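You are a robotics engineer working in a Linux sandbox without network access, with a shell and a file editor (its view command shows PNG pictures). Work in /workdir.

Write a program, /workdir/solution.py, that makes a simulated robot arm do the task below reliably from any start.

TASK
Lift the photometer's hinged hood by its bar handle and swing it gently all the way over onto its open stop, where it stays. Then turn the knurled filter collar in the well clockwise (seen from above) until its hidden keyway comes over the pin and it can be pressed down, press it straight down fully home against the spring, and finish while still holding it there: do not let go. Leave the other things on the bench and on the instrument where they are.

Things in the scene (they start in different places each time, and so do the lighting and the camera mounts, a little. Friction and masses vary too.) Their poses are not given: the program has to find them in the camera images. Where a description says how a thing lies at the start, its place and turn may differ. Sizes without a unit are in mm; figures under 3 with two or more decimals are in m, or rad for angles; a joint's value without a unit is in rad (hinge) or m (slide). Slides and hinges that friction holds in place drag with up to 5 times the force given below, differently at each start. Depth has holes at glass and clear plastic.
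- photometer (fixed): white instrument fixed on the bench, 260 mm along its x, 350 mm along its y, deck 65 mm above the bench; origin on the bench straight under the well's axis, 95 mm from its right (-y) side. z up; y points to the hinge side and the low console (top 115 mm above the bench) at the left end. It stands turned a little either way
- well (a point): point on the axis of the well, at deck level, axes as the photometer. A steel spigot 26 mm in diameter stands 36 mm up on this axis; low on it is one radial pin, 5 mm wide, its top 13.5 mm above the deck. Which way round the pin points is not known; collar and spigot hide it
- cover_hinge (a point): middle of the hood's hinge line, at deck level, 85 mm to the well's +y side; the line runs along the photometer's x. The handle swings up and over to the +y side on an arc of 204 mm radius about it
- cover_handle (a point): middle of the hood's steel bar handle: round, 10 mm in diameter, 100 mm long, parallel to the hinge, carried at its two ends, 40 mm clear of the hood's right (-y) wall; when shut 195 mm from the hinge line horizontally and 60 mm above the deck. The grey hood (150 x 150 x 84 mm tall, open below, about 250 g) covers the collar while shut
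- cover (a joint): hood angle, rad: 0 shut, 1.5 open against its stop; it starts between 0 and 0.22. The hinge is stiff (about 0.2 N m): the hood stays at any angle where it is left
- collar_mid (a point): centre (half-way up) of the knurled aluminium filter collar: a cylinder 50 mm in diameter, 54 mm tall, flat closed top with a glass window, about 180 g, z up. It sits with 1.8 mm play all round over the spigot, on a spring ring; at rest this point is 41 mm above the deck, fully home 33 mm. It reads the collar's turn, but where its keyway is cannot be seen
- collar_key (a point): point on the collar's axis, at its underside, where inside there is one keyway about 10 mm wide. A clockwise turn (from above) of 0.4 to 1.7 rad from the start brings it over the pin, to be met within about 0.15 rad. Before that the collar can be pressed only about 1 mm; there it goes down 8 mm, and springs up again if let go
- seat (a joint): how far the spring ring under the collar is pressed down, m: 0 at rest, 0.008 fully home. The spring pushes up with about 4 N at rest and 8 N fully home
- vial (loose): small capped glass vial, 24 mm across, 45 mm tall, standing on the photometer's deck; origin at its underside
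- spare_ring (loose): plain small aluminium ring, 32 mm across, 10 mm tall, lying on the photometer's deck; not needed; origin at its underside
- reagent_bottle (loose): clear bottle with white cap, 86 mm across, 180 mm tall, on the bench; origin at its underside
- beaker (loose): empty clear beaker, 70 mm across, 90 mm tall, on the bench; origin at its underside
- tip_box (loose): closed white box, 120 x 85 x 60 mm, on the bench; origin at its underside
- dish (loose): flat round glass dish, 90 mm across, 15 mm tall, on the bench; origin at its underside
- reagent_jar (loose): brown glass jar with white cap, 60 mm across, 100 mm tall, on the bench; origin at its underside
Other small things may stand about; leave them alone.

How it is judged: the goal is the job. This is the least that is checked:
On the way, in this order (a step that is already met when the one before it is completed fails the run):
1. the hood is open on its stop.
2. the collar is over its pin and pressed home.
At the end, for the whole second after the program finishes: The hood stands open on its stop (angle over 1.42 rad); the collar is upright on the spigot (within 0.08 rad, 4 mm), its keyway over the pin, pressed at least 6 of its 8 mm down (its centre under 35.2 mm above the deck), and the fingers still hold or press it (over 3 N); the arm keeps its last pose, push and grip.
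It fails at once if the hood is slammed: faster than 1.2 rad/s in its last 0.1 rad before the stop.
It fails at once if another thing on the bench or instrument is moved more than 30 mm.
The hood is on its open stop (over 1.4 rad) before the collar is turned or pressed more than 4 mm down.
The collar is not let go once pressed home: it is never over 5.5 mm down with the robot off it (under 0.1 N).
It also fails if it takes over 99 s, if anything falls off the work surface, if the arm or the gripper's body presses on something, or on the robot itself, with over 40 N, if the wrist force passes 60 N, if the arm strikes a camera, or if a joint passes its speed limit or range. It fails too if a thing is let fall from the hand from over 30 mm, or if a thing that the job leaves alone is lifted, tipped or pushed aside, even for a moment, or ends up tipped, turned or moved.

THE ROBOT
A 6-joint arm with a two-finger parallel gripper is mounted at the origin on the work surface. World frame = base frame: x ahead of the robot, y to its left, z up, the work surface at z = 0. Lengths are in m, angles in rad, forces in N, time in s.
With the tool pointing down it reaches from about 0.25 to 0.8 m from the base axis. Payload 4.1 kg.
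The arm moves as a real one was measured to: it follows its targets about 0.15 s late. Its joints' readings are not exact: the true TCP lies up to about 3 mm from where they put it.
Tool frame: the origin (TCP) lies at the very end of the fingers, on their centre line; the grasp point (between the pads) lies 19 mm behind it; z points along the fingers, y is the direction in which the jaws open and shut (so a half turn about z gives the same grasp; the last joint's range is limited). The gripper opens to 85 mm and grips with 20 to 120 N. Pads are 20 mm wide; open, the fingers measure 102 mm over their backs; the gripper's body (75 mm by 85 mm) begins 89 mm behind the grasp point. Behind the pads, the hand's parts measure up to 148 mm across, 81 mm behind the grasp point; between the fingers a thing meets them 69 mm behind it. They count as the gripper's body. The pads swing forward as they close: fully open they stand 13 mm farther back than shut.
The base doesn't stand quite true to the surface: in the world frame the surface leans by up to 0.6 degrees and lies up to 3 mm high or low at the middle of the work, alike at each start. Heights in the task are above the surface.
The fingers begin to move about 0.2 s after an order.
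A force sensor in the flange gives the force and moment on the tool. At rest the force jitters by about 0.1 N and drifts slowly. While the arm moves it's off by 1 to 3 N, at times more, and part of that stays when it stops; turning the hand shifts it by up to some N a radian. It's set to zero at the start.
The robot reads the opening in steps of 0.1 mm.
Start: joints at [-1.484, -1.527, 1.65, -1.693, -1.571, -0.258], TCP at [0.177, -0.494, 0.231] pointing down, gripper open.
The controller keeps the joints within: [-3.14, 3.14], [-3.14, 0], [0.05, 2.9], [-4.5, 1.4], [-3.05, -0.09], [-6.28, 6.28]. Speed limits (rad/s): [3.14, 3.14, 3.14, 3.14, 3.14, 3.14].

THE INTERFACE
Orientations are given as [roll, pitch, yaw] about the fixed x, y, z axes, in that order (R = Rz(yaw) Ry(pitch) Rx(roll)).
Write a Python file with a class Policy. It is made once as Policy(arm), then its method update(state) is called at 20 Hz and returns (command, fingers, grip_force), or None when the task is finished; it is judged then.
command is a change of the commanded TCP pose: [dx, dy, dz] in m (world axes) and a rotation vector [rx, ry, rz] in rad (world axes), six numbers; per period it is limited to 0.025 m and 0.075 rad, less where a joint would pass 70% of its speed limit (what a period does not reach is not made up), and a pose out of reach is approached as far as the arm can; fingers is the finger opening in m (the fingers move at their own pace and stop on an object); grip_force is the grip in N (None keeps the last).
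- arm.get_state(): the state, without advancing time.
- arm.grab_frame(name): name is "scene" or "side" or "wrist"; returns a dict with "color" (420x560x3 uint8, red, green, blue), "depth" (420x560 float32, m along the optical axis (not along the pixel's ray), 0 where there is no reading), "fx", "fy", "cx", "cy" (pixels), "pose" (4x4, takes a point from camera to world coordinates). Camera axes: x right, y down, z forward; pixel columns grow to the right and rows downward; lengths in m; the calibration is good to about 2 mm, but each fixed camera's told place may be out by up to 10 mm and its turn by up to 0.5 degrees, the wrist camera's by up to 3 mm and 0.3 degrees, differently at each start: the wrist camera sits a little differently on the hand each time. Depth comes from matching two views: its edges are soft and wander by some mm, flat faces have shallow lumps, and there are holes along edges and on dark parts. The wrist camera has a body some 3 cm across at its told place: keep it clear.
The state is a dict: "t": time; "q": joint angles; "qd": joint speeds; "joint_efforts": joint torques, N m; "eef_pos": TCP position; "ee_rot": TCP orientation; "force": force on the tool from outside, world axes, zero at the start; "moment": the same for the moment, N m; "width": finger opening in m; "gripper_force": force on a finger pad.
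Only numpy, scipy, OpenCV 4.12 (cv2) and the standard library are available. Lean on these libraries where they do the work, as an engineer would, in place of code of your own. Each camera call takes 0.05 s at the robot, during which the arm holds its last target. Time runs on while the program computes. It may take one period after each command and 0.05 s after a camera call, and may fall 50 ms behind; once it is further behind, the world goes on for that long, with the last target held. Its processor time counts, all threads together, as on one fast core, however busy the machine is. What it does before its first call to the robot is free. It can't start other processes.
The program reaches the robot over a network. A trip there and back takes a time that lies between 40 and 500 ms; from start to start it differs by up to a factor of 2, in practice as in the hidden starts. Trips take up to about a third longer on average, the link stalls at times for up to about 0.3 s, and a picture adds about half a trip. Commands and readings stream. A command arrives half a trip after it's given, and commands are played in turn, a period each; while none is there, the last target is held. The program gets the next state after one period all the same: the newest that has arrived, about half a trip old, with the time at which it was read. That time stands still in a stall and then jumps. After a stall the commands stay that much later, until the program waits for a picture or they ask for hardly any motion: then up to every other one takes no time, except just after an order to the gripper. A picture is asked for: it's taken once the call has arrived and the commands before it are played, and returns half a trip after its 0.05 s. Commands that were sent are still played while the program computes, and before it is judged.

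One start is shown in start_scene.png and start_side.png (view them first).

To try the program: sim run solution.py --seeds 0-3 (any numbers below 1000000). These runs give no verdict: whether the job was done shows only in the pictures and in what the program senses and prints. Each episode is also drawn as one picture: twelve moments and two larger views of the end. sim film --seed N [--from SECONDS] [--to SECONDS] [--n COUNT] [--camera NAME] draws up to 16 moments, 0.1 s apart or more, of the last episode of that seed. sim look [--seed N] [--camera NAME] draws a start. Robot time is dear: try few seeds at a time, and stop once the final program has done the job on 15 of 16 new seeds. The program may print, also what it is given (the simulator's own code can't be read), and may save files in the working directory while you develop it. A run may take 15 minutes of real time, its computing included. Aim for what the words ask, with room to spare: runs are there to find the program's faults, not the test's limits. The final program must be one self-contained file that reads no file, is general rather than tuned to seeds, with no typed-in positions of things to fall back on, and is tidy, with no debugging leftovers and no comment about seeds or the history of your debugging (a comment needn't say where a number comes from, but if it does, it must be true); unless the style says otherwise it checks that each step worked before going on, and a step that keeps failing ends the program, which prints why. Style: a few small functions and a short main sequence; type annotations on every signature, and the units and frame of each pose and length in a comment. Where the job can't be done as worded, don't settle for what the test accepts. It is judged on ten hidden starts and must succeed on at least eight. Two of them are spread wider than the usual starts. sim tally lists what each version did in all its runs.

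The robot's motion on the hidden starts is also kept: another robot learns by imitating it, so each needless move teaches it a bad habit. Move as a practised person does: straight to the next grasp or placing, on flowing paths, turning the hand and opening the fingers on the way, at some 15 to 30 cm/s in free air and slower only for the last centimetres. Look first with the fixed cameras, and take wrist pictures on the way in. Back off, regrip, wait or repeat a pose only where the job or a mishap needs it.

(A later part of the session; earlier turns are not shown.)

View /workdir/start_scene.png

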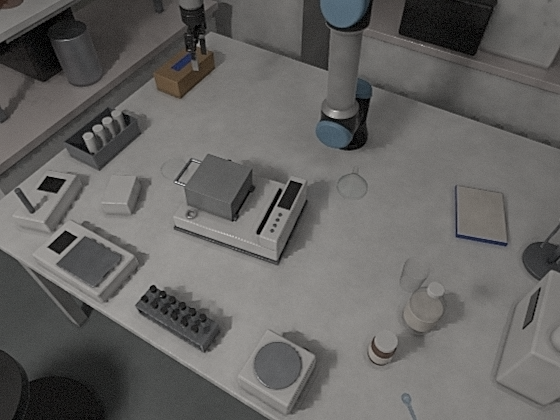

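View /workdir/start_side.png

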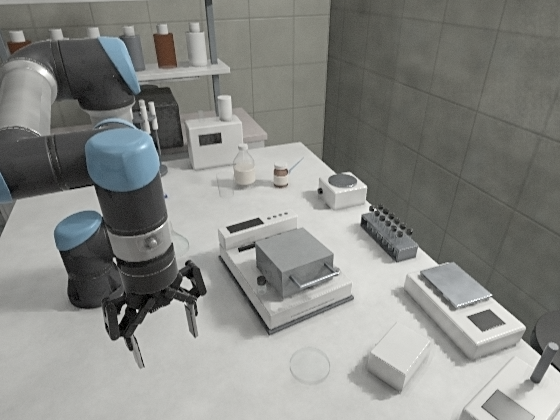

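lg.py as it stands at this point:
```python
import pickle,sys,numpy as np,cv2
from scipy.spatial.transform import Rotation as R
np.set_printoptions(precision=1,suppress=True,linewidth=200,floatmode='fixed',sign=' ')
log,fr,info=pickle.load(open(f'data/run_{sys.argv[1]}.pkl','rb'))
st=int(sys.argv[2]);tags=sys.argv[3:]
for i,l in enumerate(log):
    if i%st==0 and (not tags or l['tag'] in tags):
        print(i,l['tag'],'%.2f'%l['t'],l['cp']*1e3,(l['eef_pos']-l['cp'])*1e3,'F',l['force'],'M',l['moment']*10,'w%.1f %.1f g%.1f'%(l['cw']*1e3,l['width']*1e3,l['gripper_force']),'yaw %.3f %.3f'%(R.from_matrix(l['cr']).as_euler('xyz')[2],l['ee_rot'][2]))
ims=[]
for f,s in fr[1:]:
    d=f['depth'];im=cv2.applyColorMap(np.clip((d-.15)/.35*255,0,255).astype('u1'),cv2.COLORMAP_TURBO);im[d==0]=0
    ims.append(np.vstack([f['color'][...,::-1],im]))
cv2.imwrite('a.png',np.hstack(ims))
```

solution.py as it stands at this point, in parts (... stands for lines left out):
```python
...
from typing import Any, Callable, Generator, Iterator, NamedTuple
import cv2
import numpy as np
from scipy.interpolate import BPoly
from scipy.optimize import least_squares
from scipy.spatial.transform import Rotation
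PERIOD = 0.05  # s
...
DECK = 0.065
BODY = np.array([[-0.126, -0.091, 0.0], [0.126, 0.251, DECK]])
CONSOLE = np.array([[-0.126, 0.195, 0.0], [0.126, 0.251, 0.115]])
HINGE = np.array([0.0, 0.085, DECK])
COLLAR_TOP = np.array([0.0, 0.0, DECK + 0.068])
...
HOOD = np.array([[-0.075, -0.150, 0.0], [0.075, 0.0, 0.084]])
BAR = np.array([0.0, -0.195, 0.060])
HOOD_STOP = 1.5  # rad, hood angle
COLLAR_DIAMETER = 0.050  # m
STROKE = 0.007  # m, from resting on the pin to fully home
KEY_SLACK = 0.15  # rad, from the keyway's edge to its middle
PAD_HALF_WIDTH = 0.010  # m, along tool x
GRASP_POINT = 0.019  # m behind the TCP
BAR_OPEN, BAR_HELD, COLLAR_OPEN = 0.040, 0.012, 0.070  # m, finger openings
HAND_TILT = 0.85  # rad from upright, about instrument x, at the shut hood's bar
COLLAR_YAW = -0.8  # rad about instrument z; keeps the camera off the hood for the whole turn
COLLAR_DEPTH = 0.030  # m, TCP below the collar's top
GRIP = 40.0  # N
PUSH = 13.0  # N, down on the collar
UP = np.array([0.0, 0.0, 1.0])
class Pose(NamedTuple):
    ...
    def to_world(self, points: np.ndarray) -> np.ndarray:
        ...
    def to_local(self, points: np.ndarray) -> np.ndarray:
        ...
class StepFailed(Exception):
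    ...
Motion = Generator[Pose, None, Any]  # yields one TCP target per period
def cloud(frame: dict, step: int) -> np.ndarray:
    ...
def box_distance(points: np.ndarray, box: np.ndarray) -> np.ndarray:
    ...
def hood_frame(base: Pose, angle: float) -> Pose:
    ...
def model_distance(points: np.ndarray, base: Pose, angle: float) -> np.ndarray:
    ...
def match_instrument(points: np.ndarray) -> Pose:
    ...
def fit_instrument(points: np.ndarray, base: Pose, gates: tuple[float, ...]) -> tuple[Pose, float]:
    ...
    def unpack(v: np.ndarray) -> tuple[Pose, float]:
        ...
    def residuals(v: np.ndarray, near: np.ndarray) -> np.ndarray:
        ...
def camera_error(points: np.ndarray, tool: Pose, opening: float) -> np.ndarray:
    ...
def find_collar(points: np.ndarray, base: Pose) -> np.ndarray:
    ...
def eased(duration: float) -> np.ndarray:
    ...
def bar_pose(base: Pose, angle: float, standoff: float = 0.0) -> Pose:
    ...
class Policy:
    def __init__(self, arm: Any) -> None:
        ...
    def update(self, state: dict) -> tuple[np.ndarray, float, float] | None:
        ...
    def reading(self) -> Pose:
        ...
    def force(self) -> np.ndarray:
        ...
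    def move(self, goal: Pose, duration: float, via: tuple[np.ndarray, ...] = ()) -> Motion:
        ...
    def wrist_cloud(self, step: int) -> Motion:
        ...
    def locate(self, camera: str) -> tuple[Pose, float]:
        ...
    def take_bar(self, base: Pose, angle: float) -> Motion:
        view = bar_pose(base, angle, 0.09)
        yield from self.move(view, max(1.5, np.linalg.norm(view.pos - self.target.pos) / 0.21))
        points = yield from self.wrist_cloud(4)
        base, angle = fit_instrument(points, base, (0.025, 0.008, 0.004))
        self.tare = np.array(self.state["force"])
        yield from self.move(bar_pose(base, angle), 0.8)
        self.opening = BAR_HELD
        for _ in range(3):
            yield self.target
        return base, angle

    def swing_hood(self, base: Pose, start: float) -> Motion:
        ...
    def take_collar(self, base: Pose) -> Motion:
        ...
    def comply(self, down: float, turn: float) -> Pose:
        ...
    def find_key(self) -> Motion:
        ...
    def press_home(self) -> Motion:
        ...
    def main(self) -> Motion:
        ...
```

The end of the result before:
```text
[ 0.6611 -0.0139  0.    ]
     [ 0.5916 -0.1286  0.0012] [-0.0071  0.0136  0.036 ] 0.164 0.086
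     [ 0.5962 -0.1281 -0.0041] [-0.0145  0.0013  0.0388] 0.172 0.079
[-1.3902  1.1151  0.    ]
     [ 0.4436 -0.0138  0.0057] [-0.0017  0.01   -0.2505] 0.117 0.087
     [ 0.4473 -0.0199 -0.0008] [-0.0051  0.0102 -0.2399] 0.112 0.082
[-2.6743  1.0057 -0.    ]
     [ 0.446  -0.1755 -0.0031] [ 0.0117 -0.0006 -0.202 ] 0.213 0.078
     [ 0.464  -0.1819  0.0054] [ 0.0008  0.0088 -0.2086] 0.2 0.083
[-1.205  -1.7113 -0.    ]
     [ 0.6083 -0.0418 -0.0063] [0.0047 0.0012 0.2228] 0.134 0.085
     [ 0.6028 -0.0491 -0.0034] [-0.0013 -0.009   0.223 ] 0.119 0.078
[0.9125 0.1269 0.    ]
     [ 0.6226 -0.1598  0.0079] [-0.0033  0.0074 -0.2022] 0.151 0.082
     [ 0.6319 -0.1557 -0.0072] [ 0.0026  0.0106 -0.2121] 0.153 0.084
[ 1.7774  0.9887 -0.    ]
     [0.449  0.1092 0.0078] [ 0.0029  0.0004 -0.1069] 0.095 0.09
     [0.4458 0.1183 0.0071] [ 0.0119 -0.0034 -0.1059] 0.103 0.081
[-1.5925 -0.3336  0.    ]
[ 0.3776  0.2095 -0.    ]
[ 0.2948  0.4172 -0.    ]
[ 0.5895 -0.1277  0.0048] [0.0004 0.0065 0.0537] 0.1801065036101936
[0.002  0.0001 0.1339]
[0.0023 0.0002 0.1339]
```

```bash
cd /workdir; python3 - <<'E'
s=open('solution.py').read()
s=s.replace("""max(1.5, np.linalg.norm(view.pos - self.target.pos) / 0.21))""","""max(1.6, np.linalg.norm(view.pos - self.target.pos) / 0.2),
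                             (bar_pose(base, angle, 0.15).pos,))""")
open('solution.py','w').write(s)
E
cat solution.py tail.py > dev.py; sim run dev.py --seeds 1; python3 lg.py 1 1 swing_hood take_collar find_key press_home | awk 'NR>36' | cut -c1-170
```

```text
seed 1: ran (25.54 s, 0.08 s of it while the program computed)
  peaks (forces smoothed over 0.04 s; joint_speed as a share of its limit): {'wrist_N': 18.95, 'joint_speed': 0.22}
  printed:
    base [ 0.5984 -0.0434  0.0025] [0.0005 0.0052 0.2383] 0.14167665576487007
    stop 1.5225000000000015
    collar [ 0.0035 -0.0013  0.134 ]
    key 0.8641683762360299 1.0200000000000007
    log 1 t 23.8667 F [-4.3773 -0.7496 15.7151] w 0.047422000000000006
seed 1 drawn, picture: /workdir/pics/film_8_1.png
1 run
113 swing_hood 6.76 [ 573.1   66.2  250.8] [ 19.4 -78.2  -6.3] F [ 3.0 -3.0  2.5] M [-16.6  -9.9  -0.9] w12.0 12.1 g2.4 yaw 0.238 0.239
114 swing_hood 6.81 [ 572.1   70.2  250.2] [ 18.4 -74.0  -3.4] F [ 2.7 -1.7  0.8] M [-15.5 -10.1  -0.8] w12.0 12.1 g2.3 yaw 0.238 0.239
115 swing_hood 6.86 [ 571.3   73.6  249.6] [ 17.2 -69.2  -0.9] F [ 3.3 -1.0  1.6] M [-14.8 -10.3  -0.8] w12.0 12.1 g2.2 yaw 0.238 0.239
116 swing_hood 6.91 [ 570.6   76.4  249.1] [ 16.0 -64.0   1.1] F [ 2.1 -1.7  1.3] M [-13.8 -10.4  -0.7] w12.0 12.1 g2.2 yaw 0.238 0.239
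117 swing_hood 6.97 [ 570.1   78.6  248.6] [ 14.3 -57.2   2.8] F [ 2.2 -0.7  2.3] M [-13.0 -10.7  -0.6] w12.0 12.1 g2.1 yaw 0.238 0.239
118 swing_hood 7.01 [ 569.7   80.1  248.2] [ 13.2 -52.6   3.8] F [ 2.3 -1.2  1.3] M [-12.3 -11.0  -0.4] w12.0 12.1 g2.1 yaw 0.238 0.239
119 swing_hood 7.05 [ 569.4   81.1  248.0] [ 12.0 -47.5   4.3] F [ 3.8 -0.8  0.9] M [-11.6 -11.1  -0.4] w12.0 12.1 g2.0 yaw 0.238 0.239
120 swing_hood 7.11 [ 569.4   81.4  248.0] [ 10.2 -40.0   4.6] F [ 2.7  0.9  1.8] M [-10.9 -11.3  -0.1] w12.0 12.1 g2.0 yaw 0.238 0.239
121 swing_hood 7.16 [ 569.4   81.4  248.0] [  8.6 -33.7   4.5] F [ 2.6  1.0  0.8] M [-10.4 -11.4  -0.1] w12.0 12.1 g2.0 yaw 0.238 0.239
122 swing_hood 7.20 [ 569.4   81.4  248.0] [  7.4 -28.9   4.3] F [ 2.5  0.1  0.7] M [ -9.8 -11.5   0.1] w12.0 12.1 g1.9 yaw 0.238 0.239
123 swing_hood 7.26 [ 569.4   81.4  248.0] [  5.9 -22.7   3.8] F [ 3.1 -0.3  0.7] M [ -9.3 -11.7   0.2] w12.0 12.1 g1.9 yaw 0.238 0.239
124 swing_hood 7.31 [ 569.4   81.4  248.0] [  4.8 -17.9   3.3] F [ 2.8 -0.0  1.2] M [ -8.9 -11.8   0.4] w12.0 12.1 g1.9 yaw 0.238 0.239
125 swing_hood 7.36 [ 569.4   81.4  248.0] [  3.7 -13.8   2.7] F [ 2.3  0.1  1.2] M [ -8.6 -11.8   0.4] w12.0 12.1 g1.9 yaw 0.238 0.238
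126 swing_hood 7.41 [ 569.4   81.4  248.0] [  2.8 -10.1   2.2] F [ 2.9  0.0  0.9] M [ -8.3 -11.9   0.6] w12.0 12.1 g1.9 yaw 0.238 0.238
127 swing_hood 7.46 [ 569.4   81.4  248.0] [ 2.1 -7.1  1.6] F [ 3.5  0.4  1.1] M [ -8.0 -11.8   0.7] w12.0 12.1 g1.9 yaw 0.238 0.238
128 swing_hood 7.51 [ 569.4   81.4  248.0] [ 1.5 -4.7  1.2] F [ 3.0  0.2  1.0] M [ -7.8 -11.8   0.8] w12.0 12.1 g1.8 yaw 0.238 0.238
129 swing_hood 7.56 [ 569.4   81.4  248.0] [ 1.1 -2.9  0.9] F [ 2.9  0.4  0.6] M [ -7.5 -11.1   0.8] w12.0 12.1 g1.8 yaw 0.238 0.238
130 swing_hood 7.61 [ 569.3   81.7  247.9] [ 0.8 -2.0  0.7] F [ 3.0  0.9  0.3] M [ -7.6 -11.2   0.8] w12.0 12.1 g1.8 yaw 0.238 0.238
131 swing_hood 7.66 [ 569.2   81.9  247.8] [ 0.7 -1.6  0.6] F [ 2.8  0.3  0.9] M [ -7.7 -11.1   0.9] w12.0 12.1 g1.8 yaw 0.238 0.238
132 swing_hood 7.71 [ 569.2   82.2  247.8] [ 0.7 -1.5  0.6] F [ 3.4  0.6  0.9] M [ -7.7 -10.9   0.9] w12.0 12.1 g1.8 yaw 0.238 0.238
133 swing_hood 7.76 [ 569.1   82.5  247.7] [ 0.7 -1.6  0.6] F [ 3.3  0.1  1.0] M [ -7.8 -10.9   1.0] w12.0 12.1 g1.8 yaw 0.238 0.238
134 swing_hood 7.81 [ 569.0   82.8  247.6] [ 0.8 -1.8  0.6] F [ 3.4  0.5  1.0] M [ -7.9 -10.9   1.0] w12.0 12.1 g1.8 yaw 0.238 0.238
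135 swing_hood 7.86 [ 569.0   83.0  247.6] [ 0.9 -2.1  0.7] F [ 3.5  0.2  1.0] M [ -7.8 -10.9   0.9] w12.0 12.1 g1.7 yaw 0.238 0.238
136 swing_hood 7.91 [ 568.9   83.3  247.5] [ 0.9 -2.3  0.8] F [ 3.5  0.3  1.1] M [ -7.8 -10.9   0.9] w12.0 12.1 g1.7 yaw 0.238 0.238
137 swing_hood 7.96 [ 568.8   83.6  247.4] [ 1.0 -2.6  0.8] F [ 3.2  0.1  0.8] M [ -7.8 -10.9   0.9] w12.0 12.1 g1.7 yaw 0.238 0.238
138 swing_hood 8.01 [ 568.8   83.9  247.4] [ 1.0 -2.9  0.9] F [ 3.2  0.4  1.2] M [ -7.8 -10.8   1.0] w12.0 12.1 g1.7 yaw 0.238 0.238
139 swing_hood 8.06 [ 568.8   83.9  247.4] [ 1.0 -2.9  0.9] F [ 3.0  0.5  1.5] M [ -7.9 -10.8   0.9] w12.0 12.1 g1.7 yaw 0.238 0.238
140 swing_hood 8.11 [ 568.8   83.9  247.4] [ 1.0 -2.8  0.9] F [ 3.3  0.2  1.2] M [ -8.0 -10.8   0.9] w12.0 12.1 g1.7 yaw 0.238 0.238
141 swing_hood 8.16 [ 568.7   84.1  247.3] [ 1.0 -2.9  0.9] F [ 3.6  0.6  1.2] M [ -7.8 -10.9   0.9] w12.0 12.1 g1.7 yaw 0.238 0.238
142 swing_hood 8.21 [ 568.6   84.4  247.2] [ 1.1 -2.9  0.9] F [ 3.1  0.6  1.0] M [ -7.9 -11.0   0.9] w12.0 12.1 g1.7 yaw 0.238 0.238
143 swing_hood 8.26 [ 568.6   84.7  247.1] [ 1.1 -2.9  0.9] F [ 3.1  0.3  1.2] M [ -7.8 -11.0   0.9] w12.0 12.1 g1.7 yaw 0.238 0.238
144 swing_hood 8.31 [ 568.5   85.0  247.1] [ 1.1 -3.0  0.9] F [ 3.0  0.6  1.5] M [ -7.6 -11.1   1.0] w12.0 12.1 g1.7 yaw 0.238 0.238
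145 swing_hood 8.36 [ 568.4   85.2  247.0] [ 1.1 -3.0  1.0] F [ 3.2  0.1  1.2] M [ -7.7 -11.1   0.9] w12.0 12.1 g1.7 yaw 0.238 0.238
146 swing_hood 8.41 [ 568.4   85.5  246.9] [ 1.1 -3.0  1.0] F [ 3.1  0.6  1.3] M [ -7.6 -11.2   1.0] w12.0 12.1 g1.7 yaw 0.238 0.238
147 swing_hood 8.46 [ 568.3   85.8  246.9] [ 1.1 -2.9  1.0] F [ 3.0  0.5  1.3] M [ -7.6 -11.2   1.0] w12.0 12.1 g1.7 yaw 0.238 0.238
148 swing_hood 8.51 [ 568.2   86.0  246.8] [ 1.1 -3.0  1.0] F [ 3.1  0.4  1.4] M [ -7.5 -11.3   1.0] w12.0 12.1 g1.7 yaw 0.238 0.238
149 swing_hood 8.56 [ 568.2   86.0  246.8] [ 1.0 -2.8  0.9] F [ 3.0  0.4  1.2] M [ -7.5 -11.4   1.0] w12.0 12.1 g1.7 yaw 0.238 0.238
150 swing_hood 8.61 [ 568.2   86.3  246.7] [ 1.1 -2.9  1.0] F [ 3.1  0.6  1.4] M [ -7.5 -11.4   1.0] w12.0 12.1 g1.7 yaw 0.238 0.238
151 swing_hood 8.66 [ 568.2   86.3  246.7] [ 1.0 -2.8  0.9] F [ 2.5  0.3  1.2] M [ -7.9 -10.2   1.0] w12.0 12.1 g1.7 yaw 0.238 0.238
152 swing_hood 8.71 [ 568.1   86.6  246.6] [ 1.0 -2.9  0.9] F [ 2.6  0.1  1.2] M [ -7.9 -10.0   1.0] w12.0 12.1 g1.7 yaw 0.238 0.238
153 swing_hood 8.76 [ 568.0   86.9  246.6] [ 1.0 -2.9  1.0] F [ 2.8  0.5  1.4] M [ -7.8 -10.0   1.0] w12.0 12.1 g1.7 yaw 0.238 0.238
154 swing_hood 8.81 [ 568.0   87.1  246.5] [ 1.0 -2.9  1.0] F [ 2.8  0.7  1.4] M [ -7.7 -10.1   1.1] w12.0 12.1 g1.7 yaw 0.238 0.238
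155 swing_hood 8.86 [ 567.9   87.4  246.4] [ 1.0 -3.0  1.0] F [ 2.5  0.3  1.4] M [ -7.6 -10.2   1.0] w12.0 12.1 g1.7 yaw 0.238 0.238
156 swing_hood 8.91 [ 567.8   87.7  246.4] [ 1.1 -3.0  1.0] F [ 2.4  0.3  1.2] M [ -7.7 -10.2   1.0] w12.0 12.1 g1.7 yaw 0.238 0.238
157 swing_hood 8.96 [ 567.8   88.0  246.3] [ 1.1 -2.9  1.0] F [ 2.4  0.6  1.2] M [ -7.5 -10.3   1.0] w12.0 12.1 g1.7 yaw 0.238 0.238
158 swing_hood 9.01 [ 567.8   88.0  246.3] [ 1.0 -2.7  1.0] F [ 2.8 -1.0  1.8] M [-11.9 -11.0   1.1] w12.0 12.1 g2.5 yaw 0.238 0.238
159 swing_hood 9.06 [ 567.8   88.0  246.3] [ 1.0 -2.7  1.0] F [ 3.1 -1.9  1.9] M [-14.6 -11.6   1.0] w12.0 12.1 g2.9 yaw 0.238 0.238
160 swing_hood 9.11 [ 567.7   88.2  246.2] [ 1.1 -2.9  1.0] F [ 3.5 -3.2  2.2] M [-17.4 -12.0   1.0] w12.0 12.1 g3.4 yaw 0.238 0.238
161 take_collar 9.16 [ 567.7   88.2  246.2] [ 1.1 -2.9  1.0] F [ 3.5 -3.7  2.7] M [-19.6 -12.3   1.0] w70.0 12.1 g3.8 yaw 0.238 0.238
162 take_collar 9.21 [ 567.7   88.2  246.2] [ 1.1 -2.8  1.0] F [ 3.5 -4.7  3.0] M [-22.4 -12.6   1.0] w70.0 12.1 g4.3 yaw 0.238 0.238
163 take_collar 9.26 [ 567.7   88.2  246.7] [ 1.1 -2.8  0.4] F [ 3.8 -5.7  3.5] M [-26.0 -13.2   1.1] w70.0 12.1 g4.9 yaw 0.236 0.238
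164 take_collar 9.31 [ 567.7   88.2  248.3] [ 1.0 -2.7 -1.2] F [ 4.0 -7.0  3.5] M [-30.0 -13.9   1.1] w70.0 12.1 g5.6 yaw 0.231 0.237
165 take_collar 9.36 [ 567.7   88.0  250.9] [ 1.0 -2.4 -3.8] F [ 4.1 -8.7  4.0] M [-34.1 -14.5   1.1] w70.0 12.1 g6.4 yaw 0.221 0.237
166 take_collar 9.41 [ 567.8   87.7  254.4] [ 0.9 -2.0 -7.3] F [ 4.4 -9.8  4.6] M [-38.5 -15.0   1.2] w70.0 12.1 g7.1 yaw 0.208 0.237
167 take_collar 9.46 [ 568.0   86.9  258.6] [  0.7  -1.2 -11.5] F [  4.8 -11.5   4.4] M [-42.3 -15.8   1.1] w70.0 12.1 g7.8 yaw 0.191 0.237
168 take_collar 9.51 [ 568.3   85.6  263.4] [  0.4   0.2 -16.3] F [  4.8 -12.3   4.8] M [-44.5 -16.2   1.1] w70.0 12.1 g8.2 yaw 0.171 0.237
169 take_collar 9.57 [ 568.8   83.5  268.5] [ -0.1   2.3 -21.4] F [  5.1 -13.0   5.3] M [-46.4 -16.4   1.1] w70.0 12.1 g8.5 yaw 0.148 0.237
170 take_collar 9.61 [ 569.5   80.6  273.8] [ -0.8   5.3 -26.7] F [  5.0 -13.3   5.5] M [-48.1 -16.7   1.2] w70.0 12.1 g8.8 yaw 0.121 0.237
171 take_collar 9.66 [ 570.5   76.6  278.9] [ -1.8   9.2 -31.8] F [  4.8 -14.0   5.7] M [-49.4 -16.9   1.2] w70.0 12.1 g9.1 yaw 0.092 0.237
172 take_collar 9.71 [ 571.6   71.6  283.7] [ -3.0  14.3 -36.5] F [  5.5 -13.9   4.8] M [-50.0 -17.8   1.2] w70.0 12.1 g9.2 yaw 0.061 0.236
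173 take_collar 9.76 [ 573.1   65.5  287.8] [ -4.6  20.7 -40.6] F [ 3.5 -0.8  0.4] M [-10.6 -12.0   1.2] w70.0 14.5 g2.3 yaw 0.027 0.236
174 take_collar 9.81 [ 574.8   58.4  291.0] [ -7.0  29.3 -43.6] F [-0.7  3.3 -0.7] M [ 1.0 -0.1  1.0] w70.0 21.7 g0.0 yaw -0.009 0.234
175 take_collar 9.86 [ 576.7   50.3  293.2] [ -9.1  37.6 -44.5] F [-0.6  3.2 -1.1] M [ 0.6 -0.1  1.0] w70.0 29.2 g0.0 yaw -0.046 0.228
176 take_collar 9.91 [ 578.8   41.5  294.0] [-11.1  46.4 -43.1] F [-1.0  3.5 -1.2] M [ 0.8 -0.1  1.0] w70.0 36.7 g0.0 yaw -0.084 0.220
177 take_collar 9.96 [ 581.1   32.1  293.5] [-13.3  55.4 -39.4] F [-1.0  3.5 -1.4] M [ 0.7  0.0  1.0] w70.0 44.3 g0.0 yaw -0.122 0.208
178 take_collar 10.01 [ 583.4   22.5  291.5] [-15.3  64.2 -33.6] F [-0.5  3.9 -0.9] M [ 0.8  0.0  1.0] w70.0 51.7 g0.0 yaw -0.162 0.193
179 take_collar 10.06 [ 585.7   12.8  287.9] [-17.3  72.6 -25.6] F [-0.2  4.3 -0.7] M [ 0.9 -0.0  1.1] w70.0 59.2 g0.0 yaw -0.201 0.174
180 take_collar 10.11 [ 587.9    3.5  282.8] [-19.0  80.0 -15.7] F [-0.8  3.9 -0.1] M [ 1.1  0.1  1.1] w70.0 66.7 g0.0 yaw -0.240 0.152
181 take_collar 10.16 [590.0  -5.4 276.2] [-20.4  86.0  -4.2] F [-1.0  3.5 -0.2] M [ 1.1  0.1  1.0] w70.0 70.0 g0.0 yaw -0.278 0.127
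182 take_collar 10.21 [591.9 -13.4 268.3] [-21.4  90.4   8.6] F [-0.5  3.3  0.1] M [ 1.2  0.1  0.9] w70.0 70.0 g0.0 yaw -0.315 0.099
183 take_collar 10.26 [593.6 -20.6 259.3] [-22.0  92.9  22.2] F [ 0.2  3.4  0.6] M [ 1.2  0.0  1.1] w70.0 70.0 g0.0 yaw -0.350 0.069
184 take_collar 10.31 [595.1 -26.7 249.5] [-22.0  93.3  36.1] F [ 0.6  3.0 -0.1] M [ 1.1 -0.0  1.1] w70.0 70.0 g0.0 yaw -0.384 0.037
185 take_collar 10.36 [596.3 -31.7 239.1] [-21.6  91.6  49.7] F [ 0.3  3.4  0.2] M [ 1.1 -0.0  1.0] w70.0 70.0 g0.0 yaw -0.415 0.003
186 take_collar 10.41 [597.2 -35.7 228.5] [-20.7  88.0  62.6] F [-0.3  3.0 -0.1] M [ 1.0 -0.1  1.0] w70.0 70.0 g0.0 yaw -0.445 -0.033
187 take_collar 10.46 [597.9 -38.6 218.0] [-19.4  82.6  74.3] F [-0.0  3.0  0.5] M [ 0.8 -0.1  0.9] w70.0 70.0 g0.0 yaw -0.471 -0.071
188 take_collar 10.51 [598.4 -40.7 208.0] [-17.7  75.7  84.1] F [ 0.6  1.7 -0.2] M [ 0.6 -0.2  0.9] w70.0 70.0 g0.0 yaw -0.494 -0.109
189 take_collar 10.57 [598.7 -42.0 198.9] [-15.4  66.3  91.3] F [-0.2  2.5 -0.7] M [ 0.5 -0.2  0.9] w70.0 70.0 g0.0 yaw -0.514 -0.154
190 take_collar 10.61 [598.9 -42.8 190.9] [-13.7  59.3  96.6] F [ 0.8  1.8 -0.2] M [ 0.3 -0.2  0.8] w70.0 70.0 g0.0 yaw -0.531 -0.186
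191 take_collar 10.66 [599.0 -43.1 184.3] [-11.6  50.5  98.6] F [-0.6  1.3  0.7] M [ 0.1 -0.3  0.8] w70.0 70.0 g0.0 yaw -0.544 -0.224
192 take_collar 10.71 [599.0 -43.3 179.5] [-9.6 41.9 97.5] F [-0.1  0.9  1.5] M [-0.1 -0.4  0.7] w70.0 70.0 g0.0 yaw -0.554 -0.262
193 take_collar 10.76 [599.1 -43.3 176.5] [-7.6 33.8 93.3] F [-0.7  1.9 -0.5] M [-0.3 -0.4  0.8] w70.0 70.0 g0.0 yaw -0.560 -0.299
194 take_collar 10.81 [599.1 -43.3 175.5] [-5.9 26.5 85.9] F [-0.9  1.7 -0.2] M [-0.3 -0.4  0.7] w70.0 70.0 g0.0 yaw -0.562 -0.335
195 take_collar 10.85 [599.1 -43.3 175.5] [-4.6 21.1 78.3] F [-1.1  1.9  1.1] M [-0.5 -0.4  0.7] w70.0 70.0 g0.0 yaw -0.562 -0.363
196 take_collar 10.91 [599.1 -43.3 175.5] [-3.1 14.8 66.9] F [ 0.2  1.1  0.7] M [-0.5 -0.4  0.6] w70.0 70.0 g0.0 yaw -0.562 -0.401
197 take_collar 10.95 [599.1 -43.3 174.8] [-2.3 11.0 59.1] F [ 0.4  1.2  1.2] M [-0.6 -0.5  0.6] w70.0 70.0 g0.0 yaw -0.562 -0.425
198 take_collar 11.62 [599.2 -43.3 172.8] [-0.1  0.0  2.7] F [-0.3  0.1 -0.2] M [-0.0 -0.3  0.5] w70.0 70.0 g0.0 yaw -0.562 -0.561
199 take_collar 11.67 [599.4 -43.3 169.7] [-0.3  0.0  5.9] F [-0.0 -0.2 -0.3] M [ 0.1 -0.3  0.5] w70.0 70.0 g0.0 yaw -0.562 -0.562
200 take_collar 11.72 [599.6 -43.4 165.4] [-0.5  0.1 10.1] F [-0.0 -0.2 -0.1] M [-0.0 -0.3  0.5] w70.0 70.0 g0.0 yaw -0.562 -0.562
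201 take_collar 11.77 [599.8 -43.4 160.1] [-0.8  0.1 15.3] F [ 0.0 -0.0  0.0] M [ 0.0 -0.3  0.6] w70.0 70.0 g0.0 yaw -0.562 -0.562
202 take_collar 11.81 [600.2 -43.4 154.2] [-1.1  0.1 21.3] F [-0.2  0.0 -0.2] M [ 0.2 -0.3  0.5] w70.0 70.0 g0.0 yaw -0.562 -0.562
203 take_collar 11.88 [600.5 -43.5 147.7] [-1.4  0.2 27.8] F [-0.0 -0.0 -0.1] M [ 0.1 -0.3  0.5] w70.0 70.0 g0.0 yaw -0.562 -0.562
204 take_collar 11.92 [600.8 -43.5 140.9] [-1.8  0.2 34.5] F [-0.4  0.1 -0.1] M [ 0.1 -0.3  0.5] w70.0 70.0 g0.0 yaw -0.562 -0.562
205 take_collar 11.97 [601.2 -43.5 134.2] [-2.1  0.3 41.3] F [-0.0 -0.1 -0.1] M [ 0.0 -0.2  0.5] w70.0 70.0 g0.0 yaw -0.562 -0.562
206 take_collar 12.02 [601.5 -43.6 127.7] [-2.5  0.3 47.7] F [ 0.1 -0.1  0.1] M [ 0.0 -0.2  0.5] w70.0 70.0 g0.0 yaw -0.562 -0.562
207 take_collar 12.07 [601.8 -43.6 121.8] [-2.7  0.3 53.3] F [ 0.0 -0.4  0.2] M [ 0.1 -0.2  0.5] w70.0 70.0 g0.0 yaw -0.562 -0.562
208 take_collar 12.12 [602.1 -43.7 116.5] [-2.9  0.3 57.5] F [-0.0  0.2  0.2] M [ 0.1 -0.3  0.5] w70.0 70.0 g0.0 yaw -0.562 -0.562
209 take_collar 12.17 [602.3 -43.7 112.2] [-3.0  0.4 59.8] F [-0.3  0.4 -0.1] M [ 0.2 -0.3  0.6] w70.0 70.0 g0.0 yaw -0.562 -0.562
210 take_collar 12.22 [602.5 -43.7 109.1] [-3.0  0.3 60.0] F [ 0.2  0.4  1.0] M [ 0.0 -0.3  0.5] w70.0 70.0 g0.0 yaw -0.562 -0.562
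211 take_collar 12.27 [602.6 -43.7 107.1] [-2.9  0.3 58.2] F [-0.2  0.5 -0.0] M [ 0.0 -0.3  0.5] w70.0 70.0 g0.0 yaw -0.562 -0.562
212 take_collar 12.32 [602.6 -43.7 106.4] [-2.7  0.3 54.3] F [-0.2 -0.3 -0.0] M [-0.0 -0.2  0.6] w70.0 70.0 g0.0 yaw -0.562 -0.562
213 take_collar 12.37 [602.6 -43.7 106.4] [-2.4  0.2 49.0] F [-0.5 -0.1 -0.1] M [ 0.1 -0.3  0.5] w0.0 70.0 g0.0 yaw -0.562 -0.562
214 take_collar 12.42 [602.6 -43.7 106.4] [-2.0  0.2 43.0] F [-0.6 -0.3  1.1] M [ 0.0 -0.3  0.4] w0.0 70.0 g0.0 yaw -0.562 -0.562
215 take_collar 12.47 [602.6 -43.7 106.4] [-1.7  0.2 36.7] F [-0.3  0.5  0.6] M [ 0.1 -0.3  0.6] w0.0 70.0 g0.0 yaw -0.562 -0.562
216 take_collar 12.52 [602.6 -43.7 106.4] [-1.4  0.1 30.2] F [-0.8  0.4  1.3] M [ 0.0 -0.3  0.5] w0.0 70.0 g0.0 yaw -0.562 -0.562
217 take_collar 12.57 [602.6 -43.7 106.4] [-1.1  0.1 24.0] F [-0.0  0.3  0.3] M [ 0.0 -0.4  0.5] w0.0 70.0 g0.0 yaw -0.562 -0.562
218 take_collar 12.62 [602.6 -43.7 106.4] [-0.9  0.1 18.1] F [ 0.2  0.2  0.2] M [ 0.0 -0.4  0.6] w0.0 70.0 g0.0 yaw -0.562 -0.562
219 take_collar 12.67 [602.6 -43.7 106.4] [-0.7  0.1 12.9] F [ 0.0  0.1  0.5] M [ 0.1 -0.4  0.5] w0.0 70.0 g0.0 yaw -0.562 -0.562
220 take_collar 12.72 [602.6 -43.7 106.4] [-0.5  0.1  8.5] F [-0.8 -0.5  0.1] M [ 0.1 -0.3  0.5] w0.0 70.0 g0.0 yaw -0.562 -0.562
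221 take_collar 12.77 [602.6 -43.7 106.4] [-0.4  0.1  5.1] F [-0.8 -0.4 -0.1] M [ 0.1 -0.5  0.5] w0.0 70.0 g0.0 yaw -0.562 -0.562
< truncated lines 120-225 >
...5 10.8] M [ 4.7 -0.6  0.4] w0.0 47.4 g43.2 yaw -1.342 -1.171
328 find_key 18.12 [602.5 -43.7 105.3] [ 0.7  0.0  1.0] F [-1.3 -1.3 10.6] M [ 4.6 -0.7  0.4] w0.0 47.4 g43.2 yaw -1.357 -1.186
329 find_key 18.18 [602.5 -43.7 105.3] [ 0.7  0.0  1.1] F [-1.8 -1.3 10.5] M [ 4.5 -0.9  0.4] w0.0 47.4 g43.2 yaw -1.372 -1.203
330 find_key 18.22 [602.5 -43.7 105.3] [ 0.7  0.0  1.0] F [-1.8 -1.3 10.7] M [ 4.4 -0.9  0.3] w0.0 47.4 g43.2 yaw -1.387 -1.216
331 find_key 18.27 [602.5 -43.7 105.3] [ 0.7  0.0  1.0] F [-1.7 -1.2 10.1] M [ 4.4 -0.9  0.4] w0.0 47.4 g43.1 yaw -1.402 -1.231
332 find_key 18.32 [602.5 -43.7 105.3] [ 0.7  0.0  1.0] F [-1.9 -1.2  9.7] M [ 4.3 -1.0  0.4] w0.0 47.4 g43.1 yaw -1.417 -1.246
333 find_key 18.37 [602.5 -43.7 105.3] [ 0.7  0.0  1.0] F [-1.8 -1.4  9.9] M [ 4.2 -1.1  0.3] w0.0 47.4 g43.1 yaw -1.432 -1.261
334 find_key 18.42 [602.5 -43.7 105.3] [ 0.7  0.0  1.0] F [-2.4 -1.5  9.6] M [ 4.1 -1.1  0.4] w0.0 47.4 g43.1 yaw -1.447 -1.276
335 find_key 18.47 [602.5 -43.7 105.3] [ 0.6  0.0  1.0] F [-2.3 -1.6  9.7] M [ 4.0 -1.2  0.3] w0.0 47.4 g43.1 yaw -1.462 -1.291
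336 find_key 18.52 [602.5 -43.7 105.3] [ 0.6  0.0  0.9] F [-2.3 -1.3  9.4] M [ 3.9 -1.4  0.3] w0.0 47.4 g43.1 yaw -1.477 -1.306
337 find_key 18.57 [602.5 -43.7 105.3] [ 0.6  0.0  0.9] F [-2.6 -1.8  9.1] M [ 3.7 -1.4  0.2] w0.0 47.4 g43.0 yaw -1.492 -1.321
338 find_key 18.62 [602.5 -43.7 105.3] [ 0.6  0.0  0.9] F [-2.3 -2.0  8.2] M [ 3.4 -1.5  0.3] w0.0 47.4 g43.0 yaw -1.507 -1.338
339 find_key 18.67 [602.5 -43.7 105.3] [ 0.6  0.0  0.9] F [-1.9 -2.1  8.0] M [ 3.2 -1.6  0.2] w0.0 47.4 g43.0 yaw -1.522 -1.351
340 find_key 18.72 [602.5 -43.7 105.3] [ 0.6  0.0  0.8] F [-2.1 -2.3  7.7] M [ 3.0 -1.7  0.2] w0.0 47.4 g42.9 yaw -1.537 -1.366
341 find_key 18.77 [602.5 -43.7 105.3] [ 0.6  0.0  0.8] F [-2.2 -1.5  7.3] M [ 2.8 -1.8  0.2] w0.0 47.4 g42.9 yaw -1.552 -1.381
342 find_key 18.82 [602.5 -43.7 105.3] [ 0.5  0.0  0.7] F [-2.4 -2.3  6.4] M [ 2.4 -2.0  0.3] w0.0 47.4 g42.9 yaw -1.567 -1.396
343 find_key 18.87 [602.5 -43.7 105.3] [ 0.5  0.0  0.7] F [-2.2 -2.5  6.1] M [ 2.1 -2.0  0.2] w0.0 47.4 g42.8 yaw -1.582 -1.411
344 find_key 18.92 [602.5 -43.7 105.3] [ 0.4  0.0  0.5] F [-2.2 -3.7  2.5] M [-1.2 -2.4 -0.1] w0.0 47.4 g42.5 yaw -1.582 -1.426
345 find_key 18.97 [602.5 -43.7 105.3] [ 0.3 -0.0  0.4] F [-2.4 -3.3  2.4] M [-0.6 -1.6  0.1] w0.0 47.4 g42.5 yaw -1.582 -1.441
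346 find_key 19.02 [602.5 -43.8 105.3] [ 0.3 -0.0  0.3] F [-2.7 -3.1  2.4] M [ 0.1 -1.1  0.0] w0.0 47.4 g42.5 yaw -1.582 -1.456
347 find_key 19.06 [602.5 -43.8 105.3] [ 0.2  0.0  0.3] F [-2.9 -3.0  2.2] M [ 0.5 -1.0 -0.1] w0.0 47.4 g42.5 yaw -1.582 -1.468
348 find_key 19.12 [602.5 -43.8 105.3] [ 0.2  0.0  0.3] F [-3.1 -3.0  2.2] M [ 0.6 -1.0  0.0] w0.0 47.4 g42.5 yaw -1.582 -1.486
349 find_key 19.17 [602.5 -43.8 105.3] [ 0.2  0.1  0.3] F [-3.2 -3.4  2.8] M [ 0.6 -1.0 -0.0] w0.0 47.4 g42.5 yaw -1.582 -1.501
350 find_key 19.22 [602.4 -43.8 105.3] [ 0.3  0.1  0.3] F [-2.7 -3.1  2.7] M [ 0.6 -1.1  0.0] w0.0 47.4 g42.5 yaw -1.582 -1.516
351 find_key 19.27 [602.4 -43.8 105.3] [ 0.3  0.1  0.3] F [-2.7 -3.2  2.3] M [ 0.5 -1.0 -0.0] w0.0 47.4 g42.5 yaw -1.582 -1.531
352 find_key 19.32 [602.4 -43.8 105.3] [ 0.3  0.1  0.3] F [-2.5 -3.0  2.5] M [ 0.6 -1.1 -0.1] w0.0 47.4 g42.5 yaw -1.582 -1.546
353 find_key 19.37 [602.4 -43.8 105.3] [ 0.3  0.1  0.3] F [-2.8 -3.2  2.4] M [ 0.5 -1.1 -0.0] w0.0 47.4 g42.5 yaw -1.582 -1.560
354 find_key 19.42 [602.4 -43.8 105.3] [ 0.3  0.1  0.3] F [-2.9 -3.0  2.3] M [ 0.6 -1.1 -0.0] w0.0 47.4 g42.5 yaw -1.582 -1.569
355 find_key 19.47 [602.4 -43.8 105.3] [ 0.3  0.1  0.3] F [-3.2 -3.4  2.5] M [ 0.6 -1.2  0.0] w0.0 47.4 g42.5 yaw -1.582 -1.575
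356 find_key 19.52 [602.4 -43.8 105.3] [ 0.3  0.1  0.3] F [-3.1 -3.3  2.6] M [ 0.5 -1.1  0.0] w0.0 47.4 g42.5 yaw -1.582 -1.578
357 find_key 19.57 [602.4 -43.8 105.3] [ 0.3  0.1  0.3] F [-3.1 -3.2  2.5] M [ 0.5 -1.3 -0.0] w0.0 47.4 g42.5 yaw -1.582 -1.580
358 find_key 19.62 [602.4 -43.9 105.3] [ 0.3  0.1  0.3] F [-3.2 -3.1  2.4] M [ 0.5 -1.4 -0.0] w0.0 47.4 g42.5 yaw -1.582 -1.581
359 press_home 19.67 [602.4 -43.9 105.0] [ 0.3  0.1  0.6] F [-3.2 -3.1  2.4] M [ 0.6 -1.5 -0.1] w0.0 47.4 g42.5 yaw -1.582 -1.581
360 press_home 19.72 [602.4 -43.9 104.7] [ 0.3  0.1  0.9] F [-3.3 -3.0  2.5] M [ 0.7 -1.7 -0.0] w0.0 47.4 g42.5 yaw -1.582 -1.581
361 press_home 19.77 [602.4 -43.9 104.4] [ 0.3  0.1  1.2] F [-3.1 -3.2  2.1] M [ 0.7 -1.9 -0.1] w0.0 47.4 g42.5 yaw -1.582 -1.581
362 press_home 19.82 [602.4 -43.9 104.1] [ 0.3  0.1  1.5] F [-3.1 -3.0  2.3] M [ 0.8 -1.9 -0.0] w0.0 47.4 g42.5 yaw -1.582 -1.582
363 press_home 19.87 [602.3 -43.9 103.8] [ 0.3  0.1  1.8] F [-2.9 -3.0  2.2] M [ 0.9 -2.2 -0.1] w0.0 47.4 g42.5 yaw -1.582 -1.582
364 press_home 19.92 [602.3 -43.9 103.5] [ 0.3  0.1  2.1] F [-2.9 -3.0  2.4] M [ 1.0 -2.3  0.0] w0.0 47.4 g42.5 yaw -1.582 -1.582
365 press_home 19.97 [602.3 -43.9 103.2] [ 0.3  0.1  2.4] F [-2.7 -2.7  2.3] M [ 1.1 -2.5 -0.0] w0.0 47.4 g42.5 yaw -1.582 -1.582
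366 press_home 20.02 [602.3 -43.9 102.9] [ 0.3  0.1  2.7] F [-2.8 -2.9  2.3] M [ 1.2 -2.6  0.0] w0.0 47.4 g42.5 yaw -1.582 -1.582
367 press_home 20.07 [602.3 -43.9 102.6] [ 0.3  0.1  3.0] F [-3.0 -3.0  2.4] M [ 1.3 -2.8 -0.0] w0.0 47.4 g42.5 yaw -1.582 -1.582
368 press_home 20.12 [602.3 -43.9 102.3] [ 0.3  0.1  3.3] F [-2.9 -2.7  2.6] M [ 1.5 -2.6  0.1] w0.0 47.4 g42.5 yaw -1.582 -1.582
369 press_home 20.17 [602.3 -43.9 102.0] [ 0.3  0.1  3.5] F [-3.0 -2.7  2.4] M [ 1.7 -2.5  0.0] w0.0 47.4 g42.5 yaw -1.582 -1.582
370 press_home 20.22 [602.3 -43.9 101.7] [ 0.3  0.1  3.6] F [-3.0 -2.5  2.7] M [ 1.8 -2.6 -0.0] w0.0 47.4 g42.5 yaw -1.582 -1.582
371 press_home 20.27 [602.3 -43.9 101.4] [ 0.4  0.1  3.7] F [-2.7 -2.5  2.5] M [ 1.9 -2.7  0.1] w0.0 47.4 g42.5 yaw -1.582 -1.582
372 press_home 20.32 [602.3 -44.0 101.1] [ 0.4  0.1  3.7] F [-2.9 -2.6  2.6] M [ 2.0 -2.7  0.1] w0.0 47.4 g42.5 yaw -1.582 -1.582
373 press_home 20.37 [602.3 -44.0 100.8] [ 0.4  0.1  3.7] F [-2.7 -2.7  2.9] M [ 2.1 -2.8  0.1] w0.0 47.4 g42.5 yaw -1.582 -1.582
374 press_home 20.42 [602.3 -44.0 100.5] [ 0.4  0.1  3.8] F [-2.5 -2.2  2.9] M [ 2.3 -2.6  0.1] w0.0 47.4 g42.5 yaw -1.582 -1.582
375 press_home 20.47 [602.3 -44.0 100.2] [ 0.4  0.1  3.8] F [-2.7 -2.6  3.1] M [ 2.5 -2.6 -0.0] w0.0 47.4 g42.5 yaw -1.582 -1.582
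376 press_home 20.52 [602.3 -44.0  99.9] [ 0.4  0.1  3.8] F [-2.9 -2.3  3.5] M [ 2.5 -2.5  0.1] w0.0 47.4 g42.5 yaw -1.582 -1.582
377 press_home 20.57 [602.3 -44.0  99.6] [ 0.4  0.1  3.8] F [-2.7 -2.6  3.6] M [ 2.7 -2.4  0.0] w0.0 47.4 g42.5 yaw -1.582 -1.582
378 press_home 20.62 [602.2 -44.0  99.3] [ 0.4  0.1  3.8] F [-3.0 -2.7  3.8] M [ 2.7 -2.3 -0.0] w0.0 47.4 g42.5 yaw -1.582 -1.582
379 press_home 20.67 [602.2 -44.0  99.3] [ 0.4  0.1  3.6] F [-2.7 -2.5  3.9] M [ 2.8 -2.3  0.1] w0.0 47.4 g42.5 yaw -1.582 -1.582
380 press_home 20.72 [602.2 -44.0  99.2] [ 0.4  0.1  3.3] F [-2.9 -2.6  4.3] M [ 2.9 -2.1  0.1] w0.0 47.4 g42.5 yaw -1.582 -1.582
381 press_home 20.77 [602.2 -44.0  99.2] [ 0.4  0.1  3.1] F [-2.9 -2.5  4.7] M [ 3.1 -2.0  0.1] w0.0 47.4 g42.6 yaw -1.582 -1.582
382 press_home 20.82 [602.2 -44.0  99.1] [ 0.4  0.1  2.8] F [-3.0 -2.6  4.6] M [ 3.1 -1.9  0.0] w0.0 47.4 g42.6 yaw -1.582 -1.582
383 press_home 20.87 [602.2 -44.0  99.1] [ 0.4  0.2  2.6] F [-3.0 -2.6  4.6] M [ 3.4 -1.8 -0.0] w0.0 47.4 g42.6 yaw -1.582 -1.582
384 press_home 20.92 [602.2 -44.0  99.1] [ 0.4  0.1  2.3] F [-3.4 -2.3  4.5] M [ 3.4 -1.8 -0.0] w0.0 47.4 g42.6 yaw -1.582 -1.582
385 press_home 20.97 [602.2 -44.0  99.0] [ 0.4  0.1  2.1] F [-2.9 -2.1  4.9] M [ 3.4 -1.6  0.0] w0.0 47.4 g42.6 yaw -1.582 -1.582
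386 press_home 21.02 [602.2 -44.0  99.0] [ 0.4  0.2  1.8] F [-3.1 -2.3  5.1] M [ 3.6 -1.6 -0.0] w0.0 47.4 g42.6 yaw -1.582 -1.582
387 press_home 21.07 [602.2 -44.0  98.9] [ 0.4  0.1  1.6] F [-3.1 -2.0  5.4] M [ 3.8 -1.4  0.1] w0.0 47.4 g42.6 yaw -1.582 -1.582
388 press_home 21.12 [602.2 -44.0  98.9] [ 0.4  0.2  1.3] F [-3.0 -2.2  5.1] M [ 3.8 -1.5  0.1] w0.0 47.4 g42.6 yaw -1.582 -1.582
389 press_home 21.16 [602.2 -44.1  98.9] [ 0.4  0.1  1.2] F [-2.9 -2.2  5.2] M [ 3.9 -1.6  0.0] w0.0 47.4 g42.6 yaw -1.582 -1.582
390 press_home 21.22 [602.2 -44.1  98.8] [ 0.5  0.2  1.1] F [-2.8 -2.1  5.6] M [ 4.0 -1.6  0.1] w0.0 47.4 g42.6 yaw -1.582 -1.582
391 press_home 21.27 [602.2 -44.1  98.8] [ 0.4  0.2  1.0] F [-2.6 -2.1  5.3] M [ 4.1 -1.5  0.1] w0.0 47.4 g42.6 yaw -1.582 -1.582
392 press_home 21.32 [602.1 -44.1  98.7] [ 0.5  0.2  1.0] F [-3.2 -2.1  5.7] M [ 4.2 -1.5  0.0] w0.0 47.4 g42.6 yaw -1.582 -1.582
393 press_home 21.37 [602.1 -44.1  98.7] [ 0.5  0.1  1.0] F [-2.7 -2.2  5.5] M [ 3.0 -1.5 -0.2] w0.0 47.4 g42.7 yaw -1.582 -1.582
394 press_home 21.42 [602.1 -44.1  98.7] [ 0.5  0.1  1.0] F [-2.9 -2.2  5.8] M [ 3.1 -1.5 -0.0] w0.0 47.4 g42.7 yaw -1.582 -1.582
395 press_home 21.47 [602.1 -44.1  98.6] [ 0.5  0.1  1.0] F [-3.0 -2.3  5.4] M [ 3.1 -1.5 -0.0] w0.0 47.4 g42.7 yaw -1.582 -1.582
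396 press_home 21.52 [602.1 -44.1  98.6] [ 0.5  0.1  1.0] F [-3.1 -2.2  5.7] M [ 3.1 -1.5 -0.1] w0.0 47.4 g42.7 yaw -1.582 -1.582
397 press_home 21.57 [602.1 -44.1  98.5] [ 0.5  0.1  1.0] F [-3.1 -2.4  5.7] M [ 3.1 -1.7 -0.1] w0.0 47.4 g42.7 yaw -1.582 -1.582
398 press_home 21.62 [602.1 -44.1  98.5] [ 0.5  0.1  1.0] F [-3.1 -2.1  5.8] M [ 3.1 -1.7 -0.1] w0.0 47.4 g42.7 yaw -1.582 -1.582
399 press_home 21.67 [602.1 -44.1  98.5] [ 0.5  0.1  1.0] F [-3.1 -2.3  5.9] M [ 3.1 -1.8 -0.1] w0.0 47.4 g42.7 yaw -1.582 -1.582
400 press_home 21.72 [602.1 -44.1  98.4] [ 0.5  0.1  1.0] F [-2.9 -2.3  5.6] M [ 3.0 -1.9 -0.2] w0.0 47.4 g42.7 yaw -1.582 -1.582
401 press_home 21.77 [602.1 -44.1  98.4] [ 0.5  0.1  1.0] F [-2.9 -2.2  5.9] M [ 3.0 -1.9 -0.1] w0.0 47.4 g42.7 yaw -1.582 -1.582
402 press_home 21.81 [602.1 -44.1  98.3] [ 0.5  0.1  1.0] F [-2.7 -2.5  6.0] M [ 3.0 -1.9 -0.1] w0.0 47.4 g42.7 yaw -1.582 -1.582
403 press_home 21.87 [602.1 -44.1  98.3] [ 0.5  0.1  1.0] F [-2.9 -2.5  6.1] M [ 3.0 -2.1 -0.1] w0.0 47.4 g42.7 yaw -1.582 -1.582
404 press_home 21.92 [602.1 -44.1  98.3] [ 0.5  0.1  1.0] F [-2.8 -2.1  5.9] M [ 2.9 -2.1 -0.1] w0.0 47.4 g42.7 yaw -1.582 -1.582
405 press_home 21.97 [602.1 -44.1  98.2] [ 0.5  0.1  1.0] F [-2.8 -2.1  5.8] M [ 3.0 -2.2 -0.2] w0.0 47.4 g42.7 yaw -1.582 -1.582
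406 press_home 22.02 [602.1 -44.1  98.2] [ 0.5  0.1  1.0] F [-2.9 -2.2  5.6] M [ 3.0 -2.3 -0.2] w0.0 47.4 g42.7 yaw -1.582 -1.582
407 press_home 22.07 [602.0 -44.1  98.1] [ 0.5  0.1  1.1] F [-2.5 -2.1  6.0] M [ 3.0 -2.2 -0.2] w0.0 47.4 g42.7 yaw -1.582 -1.582
408 press_home 22.12 [602.0 -44.1  98.1] [ 0.5  0.1  1.1] F [-3.0 -2.1  6.3] M [ 3.2 -1.7 -0.2] w0.0 47.4 g42.7 yaw -1.582 -1.582
409 press_home 22.17 [602.0 -44.2  98.1] [ 0.5  0.1  1.1] F [-2.9 -2.1  7.0] M [ 3.4 -1.2 -0.2] w0.0 47.4 g42.8 yaw -1.582 -1.582
410 press_home 22.22 [602.0 -44.2  98.0] [ 0.5  0.1  1.1] F [-3.4 -2.0  7.4] M [ 3.6 -0.7 -0.1] w0.0 47.4 g42.8 yaw -1.582 -1.582
411 press_home 22.27 [602.0 -44.2  98.0] [ 0.5  0.1  1.1] F [-3.2 -2.1  7.7] M [ 3.8 -0.2 -0.1] w0.0 47.4 g42.8 yaw -1.582 -1.582
412 press_home 22.32 [602.0 -44.2  97.9] [ 0.6  0.1  1.2] F [-3.4 -2.1  8.2] M [ 4.0  0.4 -0.1] w0.0 47.4 g42.9 yaw -1.582 -1.582
413 press_home 22.37 [602.0 -44.2  97.9] [ 0.6  0.1  1.2] F [-3.6 -1.7  8.7] M [ 4.1  1.0 -0.2] w0.0 47.4 g42.9 yaw -1.582 -1.582
414 press_home 22.42 [602.0 -44.2  97.9] [ 0.6  0.1  1.2] F [-4.0 -1.7  9.1] M [ 4.3  1.5 -0.2] w0.0 47.4 g43.0 yaw -1.582 -1.582
415 press_home 22.47 [602.0 -44.2  97.8] [ 0.6  0.1  1.3] F [-4.2 -1.7  9.7] M [ 4.4  2.1 -0.1] w0.0 47.4 g43.0 yaw -1.582 -1.582
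416 press_home 22.52 [602.0 -44.2  97.8] [ 0.6  0.1  1.3] F [-4.2 -1.8 10.0] M [ 4.7  2.5 -0.1] w0.0 47.4 g43.1 yaw -1.582 -1.582
417 press_home 22.57 [602.0 -44.2  97.7] [ 0.6  0.1  1.4] F [-4.4 -1.5 10.3] M [ 4.9  3.2 -0.1] w0.0 47.4 g43.1 yaw -1.582 -1.582
418 press_home 22.62 [601.9 -44.2  97.7] [ 0.6  0.1  1.4] F [-4.4 -1.4 11.0] M [ 5.1  3.7 -0.1] w0.0 47.4 g43.2 yaw -1.582 -1.582
419 press_home 22.67 [601.9 -44.2  97.7] [ 0.6  0.1  1.4] F [-4.5 -1.5 11.2] M [ 5.2  4.2 -0.1] w0.0 47.4 g43.2 yaw -1.582 -1.582
420 press_home 22.72 [601.9 -44.2  97.6] [ 0.7  0.1  1.4] F [-4.9 -1.4 11.7] M [ 5.4  4.7 -0.0] w0.0 47.4 g43.3 yaw -1.582 -1.582
421 press_home 22.77 [601.9 -44.2  97.6] [ 0.7  0.1  1.5] F [-4.9 -1.4 12.3] M [ 5.5  5.2 -0.1] w0.0 47.4 g43.3 yaw -1.582 -1.582
422 press_home 22.82 [601.9 -44.2  97.5] [ 0.7  0.1  1.5] F [-5.0 -1.5 12.7] M [ 5.7  5.7 -0.1] w0.0 47.4 g43.3 yaw -1.582 -1.582
423 press_home 22.88 [601.9 -44.2  97.5] [ 0.7  0.1  1.5] F [-5.1 -1.1 13.3] M [ 5.9  6.2 -0.1] w0.0 47.4 g43.4 yaw -1.582 -1.582
424 press_home 22.92 [601.9 -44.2  97.5] [ 0.7  0.1  1.5] F [-4.7 -1.4 13.1] M [ 5.4  5.2 -0.2] w0.0 47.4 g43.4 yaw -1.582 -1.582
425 press_home 22.97 [601.8 -44.2  97.5] [ 0.8  0.1  1.5] F [-5.1 -1.2 13.5] M [ 5.4  5.7 -0.1] w0.0 47.4 g43.4 yaw -1.582 -1.582
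426 press_home 23.02 [601.8 -44.2  97.5] [ 0.8  0.1  1.5] F [-5.0 -1.1 13.9] M [ 5.5  5.9 -0.2] w0.0 47.4 g43.4 yaw -1.582 -1.581
427 press_home 23.07 [601.8 -44.2  97.5] [ 0.8  0.1  1.5] F [-5.0 -0.9 14.3] M [ 5.6  6.1 -0.2] w0.0 47.4 g43.5 yaw -1.582 -1.582
428 press_home 23.12 [601.8 -44.2  97.5] [ 0.8  0.0  1.5] F [-5.0 -1.3 14.8] M [ 5.8  6.3 -0.3] w0.0 47.4 g43.5 yaw -1.582 -1.582
429 press_home 23.17 [601.8 -44.2  97.5] [ 0.8  0.1  1.5] F [-5.1 -1.3 15.2] M [ 5.9  6.6 -0.2] w0.0 47.4 g43.5 yaw -1.582 -1.581
430 press_home 23.22 [601.8 -44.2  97.5] [ 0.9  0.0  1.4] F [-5.1 -1.3 15.3] M [ 5.9  6.9 -0.2] w0.0 47.4 g43.6 yaw -1.582 -1.582
431 press_home 23.27 [601.7 -44.2  97.5] [ 0.9  0.0  1.4] F [-5.5 -1.2 15.9] M [ 6.2  7.0 -0.3] w0.0 47.4 g43.6 yaw -1.582 -1.582
432 press_home 23.32 [601.7 -44.2  97.5] [ 0.9  0.0  1.4] F [-5.5 -1.2 15.9] M [ 6.1  7.2 -0.2] w0.0 47.4 g43.6 yaw -1.582 -1.582
433 press_home 23.37 [601.7 -44.3  97.5] [ 0.9  0.0  1.4] F [-5.3 -1.2 16.3] M [ 6.3  7.1 -0.2] w0.0 47.4 g43.6 yaw -1.582 -1.582
434 press_home 23.42 [601.7 -44.3  97.5] [ 0.9  0.1  1.4] F [-5.2 -1.0 16.4] M [ 6.3  6.8 -0.3] w0.0 47.4 g43.6 yaw -1.582 -1.581
435 press_home 23.47 [601.7 -44.3  97.5] [ 1.0  0.0  1.4] F [-5.3 -1.0 16.4] M [ 6.3  6.6 -0.1] w0.0 47.4 g43.6 yaw -1.582 -1.582
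436 press_home 23.52 [601.7 -44.3  97.5] [ 1.0  0.0  1.4] F [-5.1 -1.0 16.3] M [ 6.4  6.2 -0.2] w0.0 47.4 g43.6 yaw -1.582 -1.581
437 press_home 23.57 [601.6 -44.3  97.5] [ 1.0  0.1  1.4] F [-5.2 -0.9 16.0] M [ 6.3  5.8 -0.2] w0.0 47.4 g43.6 yaw -1.582 -1.581
438 press_home 23.61 [601.6 -44.3  97.5] [ 1.0  0.0  1.4] F [-4.9 -0.9 15.9] M [ 6.4  5.6 -0.2] w0.0 47.4 g43.6 yaw -1.582 -1.582
439 press_home 23.67 [601.6 -44.3  97.5] [ 1.0  0.1  1.4] F [-4.8 -1.0 15.9] M [ 6.5  5.2 -0.2] w0.0 47.4 g43.6 yaw -1.582 -1.581
440 press_home 23.72 [601.6 -44.3  97.5] [ 1.0  0.0  1.4] F [-4.7 -1.0 15.7] M [ 6.5  4.7 -0.2] w0.0 47.4 g43.6 yaw -1.582 -1.581
441 press_home 23.77 [601.6 -44.3  97.5] [ 1.0  0.1  1.4] F [-4.3 -0.9 15.8] M [ 6.5  4.2 -0.2] w0.0 47.4 g43.6 yaw -1.582 -1.581
442 press_home 23.82 [601.6 -44.3  97.5] [ 1.0  0.1  1.4] F [-4.5 -0.8 16.0] M [ 6.6  3.8 -0.2] w0.0 47.4 g43.6 yaw -1.582 -1.581
```

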